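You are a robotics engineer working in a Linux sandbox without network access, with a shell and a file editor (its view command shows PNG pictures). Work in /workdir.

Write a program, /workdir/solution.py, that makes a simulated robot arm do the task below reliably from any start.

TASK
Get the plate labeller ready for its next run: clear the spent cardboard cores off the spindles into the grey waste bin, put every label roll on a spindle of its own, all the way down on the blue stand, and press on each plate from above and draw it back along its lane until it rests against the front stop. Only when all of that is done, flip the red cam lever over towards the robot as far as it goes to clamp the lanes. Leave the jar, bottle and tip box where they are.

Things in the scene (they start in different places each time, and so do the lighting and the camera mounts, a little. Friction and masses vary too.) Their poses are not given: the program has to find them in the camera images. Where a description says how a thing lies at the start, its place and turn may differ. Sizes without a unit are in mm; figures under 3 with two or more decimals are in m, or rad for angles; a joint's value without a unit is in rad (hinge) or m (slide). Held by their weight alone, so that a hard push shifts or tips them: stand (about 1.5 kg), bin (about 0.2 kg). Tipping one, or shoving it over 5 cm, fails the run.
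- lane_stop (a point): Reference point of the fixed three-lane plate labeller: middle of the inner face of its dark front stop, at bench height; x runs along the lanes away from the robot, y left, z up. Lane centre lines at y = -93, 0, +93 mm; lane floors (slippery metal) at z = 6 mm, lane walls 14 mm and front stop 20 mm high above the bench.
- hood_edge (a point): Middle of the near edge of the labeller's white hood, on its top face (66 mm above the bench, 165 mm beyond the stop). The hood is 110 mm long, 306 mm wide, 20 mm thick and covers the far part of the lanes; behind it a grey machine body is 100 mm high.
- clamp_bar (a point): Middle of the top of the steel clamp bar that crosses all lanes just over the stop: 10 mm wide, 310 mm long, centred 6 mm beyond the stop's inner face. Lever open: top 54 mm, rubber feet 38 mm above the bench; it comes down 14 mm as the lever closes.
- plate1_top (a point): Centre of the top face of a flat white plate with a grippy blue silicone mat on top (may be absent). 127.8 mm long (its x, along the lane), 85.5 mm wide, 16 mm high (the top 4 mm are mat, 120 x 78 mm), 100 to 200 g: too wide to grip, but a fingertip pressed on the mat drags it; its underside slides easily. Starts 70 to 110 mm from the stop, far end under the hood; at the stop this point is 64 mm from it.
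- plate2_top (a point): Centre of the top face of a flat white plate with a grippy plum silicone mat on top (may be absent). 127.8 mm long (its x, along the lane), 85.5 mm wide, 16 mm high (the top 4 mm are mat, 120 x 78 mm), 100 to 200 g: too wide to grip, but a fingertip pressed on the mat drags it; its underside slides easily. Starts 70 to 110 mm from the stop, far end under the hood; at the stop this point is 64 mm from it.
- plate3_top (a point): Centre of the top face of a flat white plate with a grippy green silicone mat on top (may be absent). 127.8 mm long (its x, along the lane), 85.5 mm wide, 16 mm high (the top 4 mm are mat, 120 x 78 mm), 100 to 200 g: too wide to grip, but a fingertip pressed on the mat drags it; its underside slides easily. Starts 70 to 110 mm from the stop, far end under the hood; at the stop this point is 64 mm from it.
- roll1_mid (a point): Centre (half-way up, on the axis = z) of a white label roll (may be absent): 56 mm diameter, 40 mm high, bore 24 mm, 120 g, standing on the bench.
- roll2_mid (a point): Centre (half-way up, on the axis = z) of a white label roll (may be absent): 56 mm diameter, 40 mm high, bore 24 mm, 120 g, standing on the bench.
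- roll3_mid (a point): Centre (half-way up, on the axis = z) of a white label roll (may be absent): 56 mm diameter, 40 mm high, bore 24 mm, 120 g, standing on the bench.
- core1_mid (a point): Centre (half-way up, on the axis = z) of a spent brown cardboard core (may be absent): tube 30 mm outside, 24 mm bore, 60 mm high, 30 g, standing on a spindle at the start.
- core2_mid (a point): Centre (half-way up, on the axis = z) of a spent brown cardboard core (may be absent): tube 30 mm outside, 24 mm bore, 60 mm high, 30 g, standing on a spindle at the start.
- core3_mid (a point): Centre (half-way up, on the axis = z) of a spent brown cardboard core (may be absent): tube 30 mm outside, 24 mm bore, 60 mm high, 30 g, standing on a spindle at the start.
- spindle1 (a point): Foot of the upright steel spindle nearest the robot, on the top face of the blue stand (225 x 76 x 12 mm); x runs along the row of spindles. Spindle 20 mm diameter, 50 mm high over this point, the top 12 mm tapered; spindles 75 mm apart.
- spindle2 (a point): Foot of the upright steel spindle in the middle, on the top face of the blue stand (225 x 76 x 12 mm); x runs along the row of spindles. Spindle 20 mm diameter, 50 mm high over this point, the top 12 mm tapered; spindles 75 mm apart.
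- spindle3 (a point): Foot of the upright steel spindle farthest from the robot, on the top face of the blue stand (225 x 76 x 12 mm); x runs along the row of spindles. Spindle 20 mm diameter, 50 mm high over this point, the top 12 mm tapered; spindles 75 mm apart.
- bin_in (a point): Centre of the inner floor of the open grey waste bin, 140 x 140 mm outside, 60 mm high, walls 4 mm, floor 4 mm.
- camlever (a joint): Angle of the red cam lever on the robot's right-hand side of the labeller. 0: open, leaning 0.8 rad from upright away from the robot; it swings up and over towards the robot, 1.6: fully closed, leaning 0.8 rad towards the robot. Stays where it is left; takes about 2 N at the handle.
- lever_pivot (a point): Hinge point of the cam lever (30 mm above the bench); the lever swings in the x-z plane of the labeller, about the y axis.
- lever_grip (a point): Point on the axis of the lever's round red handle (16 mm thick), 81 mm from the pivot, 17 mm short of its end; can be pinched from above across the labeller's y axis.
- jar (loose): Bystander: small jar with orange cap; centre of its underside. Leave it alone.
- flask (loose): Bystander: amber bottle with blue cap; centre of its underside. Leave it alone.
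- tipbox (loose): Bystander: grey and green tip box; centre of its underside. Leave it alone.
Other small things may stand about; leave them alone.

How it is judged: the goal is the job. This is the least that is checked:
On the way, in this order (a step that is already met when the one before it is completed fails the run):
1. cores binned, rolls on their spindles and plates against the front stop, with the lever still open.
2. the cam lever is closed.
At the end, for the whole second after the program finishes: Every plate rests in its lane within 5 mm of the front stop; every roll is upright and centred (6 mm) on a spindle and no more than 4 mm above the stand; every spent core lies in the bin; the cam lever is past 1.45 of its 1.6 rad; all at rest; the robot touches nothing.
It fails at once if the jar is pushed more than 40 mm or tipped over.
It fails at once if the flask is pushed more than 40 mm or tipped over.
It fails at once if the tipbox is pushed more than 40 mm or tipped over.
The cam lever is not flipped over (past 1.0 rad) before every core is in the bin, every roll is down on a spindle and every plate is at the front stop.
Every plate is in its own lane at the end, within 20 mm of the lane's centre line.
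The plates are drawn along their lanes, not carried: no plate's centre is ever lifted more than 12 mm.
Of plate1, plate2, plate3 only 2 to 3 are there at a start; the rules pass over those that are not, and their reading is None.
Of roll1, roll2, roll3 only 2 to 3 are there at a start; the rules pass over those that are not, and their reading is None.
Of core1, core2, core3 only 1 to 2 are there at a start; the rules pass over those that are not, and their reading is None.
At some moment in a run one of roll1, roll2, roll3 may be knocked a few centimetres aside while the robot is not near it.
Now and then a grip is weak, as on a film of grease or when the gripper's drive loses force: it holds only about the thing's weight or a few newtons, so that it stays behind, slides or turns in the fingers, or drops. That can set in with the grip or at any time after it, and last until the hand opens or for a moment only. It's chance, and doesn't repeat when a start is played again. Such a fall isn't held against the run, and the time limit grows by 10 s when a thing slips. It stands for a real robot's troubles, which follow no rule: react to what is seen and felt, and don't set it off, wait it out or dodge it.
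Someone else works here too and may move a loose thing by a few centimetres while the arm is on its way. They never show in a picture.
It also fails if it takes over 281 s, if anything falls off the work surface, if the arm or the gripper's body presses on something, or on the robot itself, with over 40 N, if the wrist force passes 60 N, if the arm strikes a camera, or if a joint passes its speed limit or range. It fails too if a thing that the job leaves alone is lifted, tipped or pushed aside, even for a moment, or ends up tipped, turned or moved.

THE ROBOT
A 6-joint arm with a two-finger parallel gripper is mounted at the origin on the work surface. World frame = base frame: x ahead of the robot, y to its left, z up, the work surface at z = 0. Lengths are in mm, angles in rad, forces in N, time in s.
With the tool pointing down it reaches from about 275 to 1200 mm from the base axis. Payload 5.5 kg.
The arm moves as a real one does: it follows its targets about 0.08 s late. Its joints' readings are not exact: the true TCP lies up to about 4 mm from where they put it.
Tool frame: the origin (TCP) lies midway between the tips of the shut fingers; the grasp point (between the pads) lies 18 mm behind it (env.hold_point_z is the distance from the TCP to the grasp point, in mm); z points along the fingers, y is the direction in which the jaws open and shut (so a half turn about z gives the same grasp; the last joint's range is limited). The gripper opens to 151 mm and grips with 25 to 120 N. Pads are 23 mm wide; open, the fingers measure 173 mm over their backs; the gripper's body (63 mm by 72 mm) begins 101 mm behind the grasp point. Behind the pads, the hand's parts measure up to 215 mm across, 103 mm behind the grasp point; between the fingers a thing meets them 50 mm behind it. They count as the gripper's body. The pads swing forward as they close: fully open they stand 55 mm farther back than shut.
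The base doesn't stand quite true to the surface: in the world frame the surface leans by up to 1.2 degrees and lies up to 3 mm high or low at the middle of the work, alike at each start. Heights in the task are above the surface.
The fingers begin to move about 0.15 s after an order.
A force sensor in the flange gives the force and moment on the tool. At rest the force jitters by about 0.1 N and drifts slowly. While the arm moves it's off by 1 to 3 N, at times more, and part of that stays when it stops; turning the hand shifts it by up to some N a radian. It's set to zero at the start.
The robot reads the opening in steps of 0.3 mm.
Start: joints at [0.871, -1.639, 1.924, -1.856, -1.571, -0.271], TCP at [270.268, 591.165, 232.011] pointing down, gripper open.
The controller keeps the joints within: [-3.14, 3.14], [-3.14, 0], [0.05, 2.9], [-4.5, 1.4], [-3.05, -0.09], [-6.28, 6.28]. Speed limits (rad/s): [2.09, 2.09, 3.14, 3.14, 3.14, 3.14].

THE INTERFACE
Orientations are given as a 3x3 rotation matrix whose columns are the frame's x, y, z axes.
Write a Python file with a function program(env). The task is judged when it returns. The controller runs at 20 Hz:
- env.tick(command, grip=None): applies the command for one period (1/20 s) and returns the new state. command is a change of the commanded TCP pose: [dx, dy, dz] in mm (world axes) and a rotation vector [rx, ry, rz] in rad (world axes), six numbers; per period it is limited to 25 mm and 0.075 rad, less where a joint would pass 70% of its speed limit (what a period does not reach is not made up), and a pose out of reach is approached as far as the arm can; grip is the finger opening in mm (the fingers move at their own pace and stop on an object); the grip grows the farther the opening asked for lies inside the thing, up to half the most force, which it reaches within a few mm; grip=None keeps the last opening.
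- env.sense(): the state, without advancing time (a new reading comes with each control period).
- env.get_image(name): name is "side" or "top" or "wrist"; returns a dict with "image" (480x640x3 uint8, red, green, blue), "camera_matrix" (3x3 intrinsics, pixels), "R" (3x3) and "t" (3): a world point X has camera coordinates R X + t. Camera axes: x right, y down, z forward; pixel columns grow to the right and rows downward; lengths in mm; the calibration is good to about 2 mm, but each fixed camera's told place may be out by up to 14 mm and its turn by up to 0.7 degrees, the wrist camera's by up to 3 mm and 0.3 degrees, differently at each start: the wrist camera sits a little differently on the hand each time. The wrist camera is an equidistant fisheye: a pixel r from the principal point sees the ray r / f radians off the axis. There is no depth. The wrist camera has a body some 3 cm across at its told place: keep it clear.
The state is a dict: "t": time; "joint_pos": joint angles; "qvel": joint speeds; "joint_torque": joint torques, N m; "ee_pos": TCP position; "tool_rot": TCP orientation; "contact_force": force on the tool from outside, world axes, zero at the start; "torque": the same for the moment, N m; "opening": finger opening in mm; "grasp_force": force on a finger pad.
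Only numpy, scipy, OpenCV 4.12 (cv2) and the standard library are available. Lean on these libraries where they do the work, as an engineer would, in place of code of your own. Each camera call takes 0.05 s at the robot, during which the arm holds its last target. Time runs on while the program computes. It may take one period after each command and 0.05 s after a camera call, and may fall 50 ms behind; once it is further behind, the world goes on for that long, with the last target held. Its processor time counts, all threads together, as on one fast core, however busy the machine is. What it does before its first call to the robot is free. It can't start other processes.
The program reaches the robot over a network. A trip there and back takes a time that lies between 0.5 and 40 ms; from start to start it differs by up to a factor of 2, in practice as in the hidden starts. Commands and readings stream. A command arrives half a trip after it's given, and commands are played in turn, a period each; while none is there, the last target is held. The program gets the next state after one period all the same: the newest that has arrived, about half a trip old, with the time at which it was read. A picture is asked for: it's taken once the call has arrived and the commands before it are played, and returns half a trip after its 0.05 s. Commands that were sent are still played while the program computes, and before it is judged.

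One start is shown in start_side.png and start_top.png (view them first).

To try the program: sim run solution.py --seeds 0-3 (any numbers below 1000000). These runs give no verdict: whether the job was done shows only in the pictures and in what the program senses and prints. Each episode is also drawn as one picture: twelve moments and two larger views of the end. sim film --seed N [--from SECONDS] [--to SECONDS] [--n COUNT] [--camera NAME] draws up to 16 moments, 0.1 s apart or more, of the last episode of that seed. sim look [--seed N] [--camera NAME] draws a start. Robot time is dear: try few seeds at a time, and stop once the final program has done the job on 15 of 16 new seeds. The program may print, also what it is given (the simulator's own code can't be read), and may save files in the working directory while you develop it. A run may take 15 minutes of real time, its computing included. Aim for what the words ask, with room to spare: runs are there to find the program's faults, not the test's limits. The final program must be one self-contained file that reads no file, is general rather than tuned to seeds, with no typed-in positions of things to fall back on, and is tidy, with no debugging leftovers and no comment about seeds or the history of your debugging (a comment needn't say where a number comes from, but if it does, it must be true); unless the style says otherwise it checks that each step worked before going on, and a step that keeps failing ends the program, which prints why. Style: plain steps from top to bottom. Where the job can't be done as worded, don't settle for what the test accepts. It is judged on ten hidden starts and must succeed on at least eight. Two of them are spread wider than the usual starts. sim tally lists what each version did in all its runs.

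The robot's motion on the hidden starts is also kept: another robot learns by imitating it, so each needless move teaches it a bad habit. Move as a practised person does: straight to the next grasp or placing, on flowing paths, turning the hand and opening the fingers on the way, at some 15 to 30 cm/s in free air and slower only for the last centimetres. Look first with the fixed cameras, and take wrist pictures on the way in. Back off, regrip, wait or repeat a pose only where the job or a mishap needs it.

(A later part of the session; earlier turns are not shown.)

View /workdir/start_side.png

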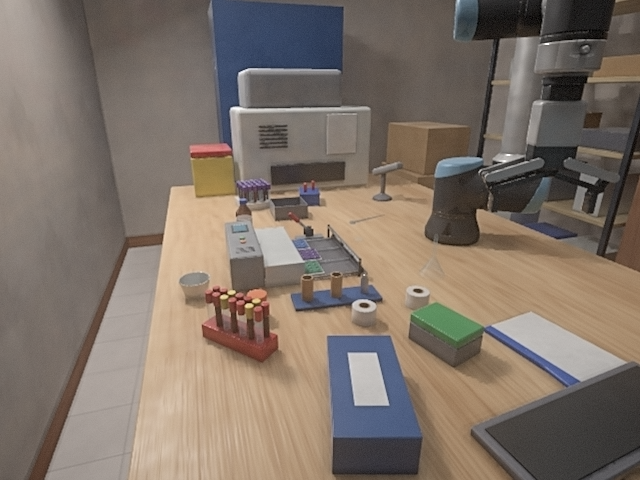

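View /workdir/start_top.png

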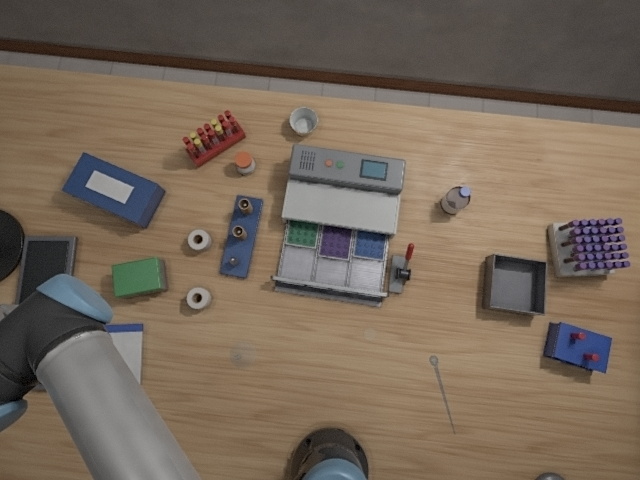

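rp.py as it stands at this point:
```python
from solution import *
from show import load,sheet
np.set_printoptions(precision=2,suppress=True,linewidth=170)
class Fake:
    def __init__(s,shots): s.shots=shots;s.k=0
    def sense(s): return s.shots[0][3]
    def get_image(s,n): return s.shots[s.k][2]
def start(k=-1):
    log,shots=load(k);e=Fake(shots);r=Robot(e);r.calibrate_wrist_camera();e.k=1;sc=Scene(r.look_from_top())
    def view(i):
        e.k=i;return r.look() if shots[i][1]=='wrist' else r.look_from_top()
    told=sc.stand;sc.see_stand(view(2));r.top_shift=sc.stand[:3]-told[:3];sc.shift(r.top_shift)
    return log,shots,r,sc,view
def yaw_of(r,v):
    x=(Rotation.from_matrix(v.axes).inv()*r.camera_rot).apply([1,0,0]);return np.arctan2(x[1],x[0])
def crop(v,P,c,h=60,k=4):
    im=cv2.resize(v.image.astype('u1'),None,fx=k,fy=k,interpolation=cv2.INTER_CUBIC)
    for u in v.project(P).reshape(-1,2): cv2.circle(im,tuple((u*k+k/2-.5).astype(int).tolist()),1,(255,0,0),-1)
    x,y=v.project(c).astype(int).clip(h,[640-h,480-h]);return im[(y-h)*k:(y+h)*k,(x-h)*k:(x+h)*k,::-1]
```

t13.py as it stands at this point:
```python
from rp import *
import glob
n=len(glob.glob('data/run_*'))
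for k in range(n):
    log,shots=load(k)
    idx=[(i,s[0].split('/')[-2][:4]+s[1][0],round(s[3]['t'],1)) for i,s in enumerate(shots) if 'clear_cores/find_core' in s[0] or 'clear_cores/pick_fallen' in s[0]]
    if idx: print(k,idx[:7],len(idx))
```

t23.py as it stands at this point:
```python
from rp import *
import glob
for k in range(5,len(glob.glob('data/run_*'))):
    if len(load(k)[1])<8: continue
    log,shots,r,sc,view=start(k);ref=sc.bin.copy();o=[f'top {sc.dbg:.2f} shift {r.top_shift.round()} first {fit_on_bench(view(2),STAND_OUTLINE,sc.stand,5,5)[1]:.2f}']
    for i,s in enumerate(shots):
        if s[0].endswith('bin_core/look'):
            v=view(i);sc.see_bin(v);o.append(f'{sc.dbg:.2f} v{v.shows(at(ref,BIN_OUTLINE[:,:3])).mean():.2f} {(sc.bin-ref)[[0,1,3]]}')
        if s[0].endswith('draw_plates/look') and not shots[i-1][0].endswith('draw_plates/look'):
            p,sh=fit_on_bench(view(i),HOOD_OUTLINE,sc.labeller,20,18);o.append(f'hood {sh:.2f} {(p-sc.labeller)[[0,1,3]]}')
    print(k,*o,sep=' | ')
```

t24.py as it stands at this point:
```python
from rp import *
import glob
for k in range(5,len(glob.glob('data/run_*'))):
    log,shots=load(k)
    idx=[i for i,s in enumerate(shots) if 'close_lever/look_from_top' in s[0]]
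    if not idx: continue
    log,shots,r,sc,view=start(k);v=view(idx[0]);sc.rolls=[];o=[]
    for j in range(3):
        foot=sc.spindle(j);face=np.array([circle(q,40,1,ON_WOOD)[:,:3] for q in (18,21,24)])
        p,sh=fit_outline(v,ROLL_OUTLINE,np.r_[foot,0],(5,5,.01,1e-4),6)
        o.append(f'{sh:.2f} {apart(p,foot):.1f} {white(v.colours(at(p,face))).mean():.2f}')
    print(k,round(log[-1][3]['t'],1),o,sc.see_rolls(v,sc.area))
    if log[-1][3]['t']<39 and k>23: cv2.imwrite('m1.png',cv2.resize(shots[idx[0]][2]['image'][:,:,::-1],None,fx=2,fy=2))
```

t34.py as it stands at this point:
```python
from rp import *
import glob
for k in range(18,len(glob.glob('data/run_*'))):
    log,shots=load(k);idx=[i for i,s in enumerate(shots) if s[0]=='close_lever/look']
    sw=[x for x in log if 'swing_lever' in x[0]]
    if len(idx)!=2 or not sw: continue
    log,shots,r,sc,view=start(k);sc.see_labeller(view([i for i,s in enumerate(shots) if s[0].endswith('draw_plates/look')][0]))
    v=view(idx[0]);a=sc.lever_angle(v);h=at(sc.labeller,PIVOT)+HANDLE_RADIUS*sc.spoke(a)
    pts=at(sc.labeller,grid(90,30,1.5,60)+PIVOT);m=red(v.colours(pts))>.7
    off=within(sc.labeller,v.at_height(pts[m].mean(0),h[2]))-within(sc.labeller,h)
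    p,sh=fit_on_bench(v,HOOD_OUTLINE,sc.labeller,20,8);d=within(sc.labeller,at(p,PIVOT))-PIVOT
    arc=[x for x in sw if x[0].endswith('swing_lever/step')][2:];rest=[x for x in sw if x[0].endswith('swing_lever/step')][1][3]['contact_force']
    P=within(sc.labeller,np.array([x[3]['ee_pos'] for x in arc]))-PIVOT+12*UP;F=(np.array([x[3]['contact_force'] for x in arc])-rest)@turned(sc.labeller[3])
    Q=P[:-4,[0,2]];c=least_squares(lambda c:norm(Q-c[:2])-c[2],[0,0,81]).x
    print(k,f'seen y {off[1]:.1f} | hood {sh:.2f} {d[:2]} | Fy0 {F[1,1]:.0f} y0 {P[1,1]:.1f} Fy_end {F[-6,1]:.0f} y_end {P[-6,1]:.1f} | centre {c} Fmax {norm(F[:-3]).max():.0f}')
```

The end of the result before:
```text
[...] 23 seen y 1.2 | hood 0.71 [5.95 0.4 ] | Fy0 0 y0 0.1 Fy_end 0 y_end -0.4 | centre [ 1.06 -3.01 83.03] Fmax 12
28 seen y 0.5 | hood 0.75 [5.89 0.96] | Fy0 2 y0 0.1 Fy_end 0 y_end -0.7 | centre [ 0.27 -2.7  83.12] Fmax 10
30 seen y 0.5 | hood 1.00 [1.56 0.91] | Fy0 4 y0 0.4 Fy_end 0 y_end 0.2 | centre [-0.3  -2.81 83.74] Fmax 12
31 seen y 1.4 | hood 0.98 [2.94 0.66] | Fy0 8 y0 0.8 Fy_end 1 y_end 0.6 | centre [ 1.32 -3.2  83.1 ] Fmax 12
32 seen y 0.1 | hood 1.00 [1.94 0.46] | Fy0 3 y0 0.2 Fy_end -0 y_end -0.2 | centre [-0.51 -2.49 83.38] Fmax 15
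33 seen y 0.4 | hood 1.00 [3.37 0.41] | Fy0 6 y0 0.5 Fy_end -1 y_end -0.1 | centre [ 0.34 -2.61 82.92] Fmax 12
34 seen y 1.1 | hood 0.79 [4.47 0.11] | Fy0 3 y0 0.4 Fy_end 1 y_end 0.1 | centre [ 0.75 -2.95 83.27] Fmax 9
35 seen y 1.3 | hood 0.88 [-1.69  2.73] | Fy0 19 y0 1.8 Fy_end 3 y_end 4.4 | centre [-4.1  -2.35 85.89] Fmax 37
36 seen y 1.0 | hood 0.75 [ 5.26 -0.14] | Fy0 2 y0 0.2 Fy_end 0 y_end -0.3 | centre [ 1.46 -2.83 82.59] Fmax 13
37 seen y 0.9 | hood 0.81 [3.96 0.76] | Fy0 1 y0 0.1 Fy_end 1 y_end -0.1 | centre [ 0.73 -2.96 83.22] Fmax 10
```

```bash
cd /workdir && cat > t35.py <<'E'
from rp import *
import glob
ims=[]
for k in range(18,len(glob.glob('data/run_*'))):
    log,shots=load(k);r=Robot(Fake(shots));v=View(shots[0][2],True,np.zeros(3))
    p,sh=fit_outline(v,OPEN_PADS_OUTLINE,np.r_[r.pos,r.yaw()],(3,3,3,1e-4),5)
    o=''
    idx=[i for i,s in enumerate(shots) if s[0].endswith('draw_plates/look')]
    if idx:
        log,shots,r2,sc,view=start(k);a=sc.labeller.copy();sc.see_labeller(view(idx[0]));o=f'lab {(sc.labeller-a)[:2]} {sc.labeller[3]-a[3]:.4f}'
        if k in(35,36):
            w=view(idx[0]);im=w.image.astype('u1').copy()
            for u in w.project(at(sc.labeller,HOOD_OUTLINE[:,:3])): cv2.circle(im,tuple(u.round().astype(int).tolist()),1,(255,0,0),-1)
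            ims.append(im[:,:,::-1])
        o+=f' gaps {[sc.plate_gap(view(idx[-1]),l) for l in LANES]}'
    print(k,f'{sh:.2f}',r.rot.inv().apply(r.pos-p[:3]),o.replace('np.float64',''))
cv2.imwrite('m1.png',np.hstack(ims))
E
python3 t35.py
```

View /workdir/m1.png

```text
18 1.00 [-0.27 -1.4   1.74] lab [-2.51 -1.1 ] -0.0045 gaps [(-0.5), (-0.5), None]
19 1.00 [-0.31  0.24  0.6 ] lab [-2.65 -1.69] 0.0000 gaps [(-1.0), (-1.0), (-1.0)]
20 1.00 [0.32 0.45 0.33] 
21 1.00 [-0.54 -2.01  0.35] 
22 1.00 [0.32 0.45 0.33] 
23 1.00 [-0.54 -2.01  0.35] lab [-0.26 -1.96] 0.0082 gaps [(0.0), (-0.5), (-0.5)]
24 1.00 [-0.25 -2.16  0.63] lab [-1.78  0.02] 0.0047 gaps [(-1.5), (-1.5), (-0.5)]
25 1.00 [ 1.47  1.45 -1.64] lab [ 1.79 -3.73] 0.0097 gaps [(0.0), (0.0), (-0.5)]
26 0.88 [-1.53 -0.23  1.76] lab [ 2.91 -3.07] 0.0131 gaps [(-0.5), (-1.0), (-0.5)]
27 1.00 [ 2.3  -1.68 -1.7 ] lab [-2.18 -0.98] -0.0006 gaps [None, (-0.5), (-0.5)]
28 0.81 [-1.9  -0.34  1.29] lab [ 0.25 -2.03] -0.0019 gaps [(0.5), (0.5), (0.0)]
29 1.00 [ 0.66 -1.05  0.39] lab [-4.43 -1.61] -0.0070 gaps [(-1.0), (89.0), (95.5)]
30 0.92 [ 1.29 -0.31  1.33] lab [-0.03 -1.57] 0.0028 gaps [(-1.0), None, (-1.0)]
31 0.96 [-1.    2.25  1.88] lab [-6.22  1.4 ] -0.0028 gaps [(-1.0), (-1.0), (-1.0)]
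32 1.00 [-0.59 -0.39  1.27] lab [-2.44 -0.45] -0.0024 gaps [(-0.5), None, (0.0)]
33 1.00 [ 1.18 -1.02  1.85] lab [ 1.93 -6.63] 0.0044 gaps [(0.0), None, (0.5)]
34 1.00 [-1.45 -0.75  0.29] lab [-3.85  0.53] 0.0149 gaps [(-0.5), (-1.0), (-0.5)]
35 0.92 [ 0.23  1.08 -0.23] lab [-0.1 -5.7] 0.0148 gaps [(-1.5), None, (-5.0)]
36 1.00 [ 0.27 -0.9   2.15] lab [ 1.01 -0.92] 0.0130 gaps [(-0.5), (-0.5), (-0.5)]
37 1.00 [ 0.67 -0.89 -1.25] lab [-2.31 -3.14] 0.0237 gaps [(-1.5), (-1.5), (-1.0)]
```

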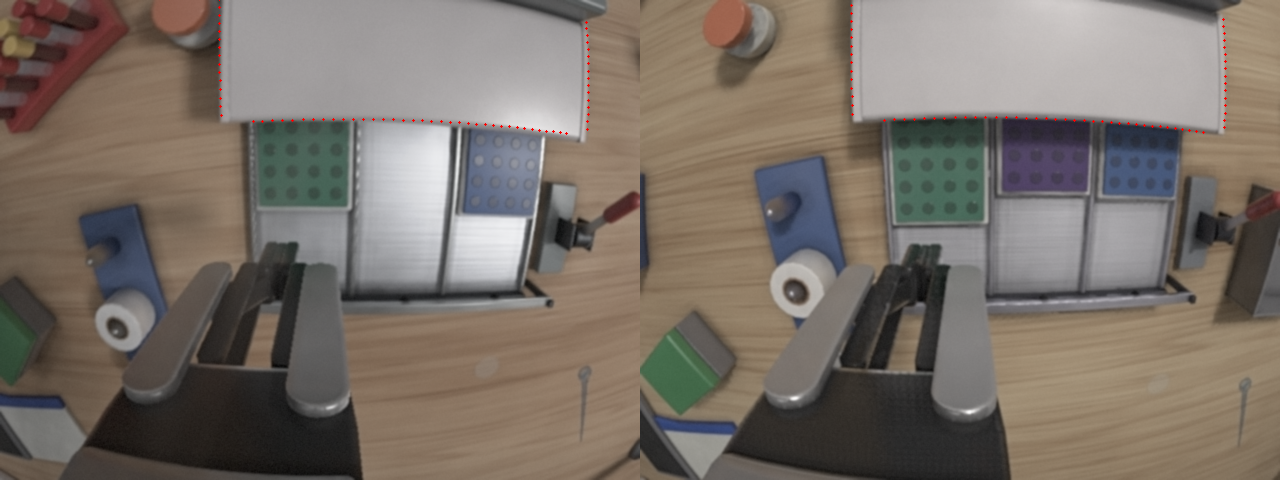

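```bash
cd /workdir && cat > t36.py <<'E'
from rp import *
import glob
R=[]
for k in range(18,len(glob.glob('data/run_*'))):
    log,shots=load(k);idx=[i for i,s in enumerate(shots) if s[0]=='close_lever/look']
    arc=[x for x in log if x[0].endswith('swing_lever/step')][2:]
    if len(idx)!=2 or not arc: continue
    log,shots,r,sc,view=start(k);top=sc.labeller.copy();v=view([i for i,s in enumerate(shots) if s[0].endswith('draw_plates/look')][0]);sc.see_labeller(v)
    P=within(sc.labeller,np.array([x[3]['ee_pos'] for x in arc]))-PIVOT+12*UP
    c=least_squares(lambda c:norm(P[:-4,[0,2]]-c[:2])-c[2],[0,0,81]).x
    R.append((k,v,top,sc.labeller,at(sc.labeller,PIVOT+[c[0],P[-6,1],0])))
ys=np.arange(136,152,.25)
for k,v,top,lab,piv in R[:12]:
    o=[]
    for s in(1,-1):
        pts=np.array([[[x,s*y,14] for y in ys] for x in range(40,150,5)],float)
        pr=(v.colours(at(lab,pts))@np.array(ON_WOOD)).mean(0);f=pr[:-4]-pr[4:];o.append((ys[f.argmax()+2],f.max().round()))
    print(k,np.array(o).ravel())
for W in (None,142.,143.,144.):
    O=HOOD_OUTLINE if W is None else np.vstack([HOOD_OUTLINE]+[edge((30,s*W),(150,s*W),14,(0,s),ON_WOOD) for s in(-1,1)])
    E=[]
    for k,v,top,lab,piv in R:
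        p,sh=fit_on_bench(v,O,top,20,18);E.append([*(within(p,piv)-PIVOT)[:2],sh])
    print(W);print(np.array(E).T.round(1))
E
python3 t36.py
```

```text
18 [141.5  12.  140.   12. ]
19 [141.   11.  138.5   9. ]
23 [141.75  24.   140.5   14.  ]
28 [141.5  27.  140.5  16. ]
30 [141.    12.   141.25  26.  ]
31 [140.75  12.   139.5   12.  ]
32 [141.  15. 140.  15.]
33 [140.75  14.   139.25  11.  ]
34 [140.75  13.   140.25   9.  ]
35 [143.5  10.  138.   23. ]
36 [141.  16. 140.  10.]
37 [141.    14.   140.25  11.  ]
None
[[-0.7 -0.8  1.1  0.3 -0.3  1.3 -0.5  0.3  0.7 -4.1  1.5  0.7]
 [-0.3  0.4 -0.4 -0.7  0.2  0.6 -0.2 -0.1  0.1  4.4 -0.3 -0.1]
 [ 0.8  0.8  0.9  1.   0.8  0.7  0.7  0.9  1.   0.6  0.9  0.9]]
142.0
[[-0.9 -0.9  1.1  0.3 -0.2  1.3 -0.6  0.3  0.7 -3.2  1.4  0.7]
 [-0.2  0.6 -0.4 -0.8  0.1  0.7 -0.1  0.   0.2  3.3 -0.2 -0. ]
 [ 0.7  0.7  0.9  0.9  0.8  0.6  0.6  0.7  0.8  0.4  0.7  0.7]]
143.0
[[-1.  -0.7  1.   0.2 -0.2  1.3 -0.5  0.4  0.8 -3.6  1.4  0.8]
 [-0.1  0.4 -0.3 -0.6  0.1  0.6 -0.2 -0.1  0.1  3.8 -0.3 -0.1]
 [ 0.6  0.6  0.7  0.7  0.6  0.5  0.5  0.7  0.7  0.5  0.6  0.6]]
144.0
[[-0.9 -0.8  1.1  0.2 -0.2  1.4 -0.5  0.3  0.8 -4.3  1.5  0.8]
 [-0.2  0.4 -0.4 -0.7  0.1  0.6 -0.3 -0.   0.1  4.6 -0.3 -0.1]
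 [ 0.6  0.6  0.7  0.7  0.6  0.5  0.5  0.7  0.7  0.5  0.7  0.6]]
```

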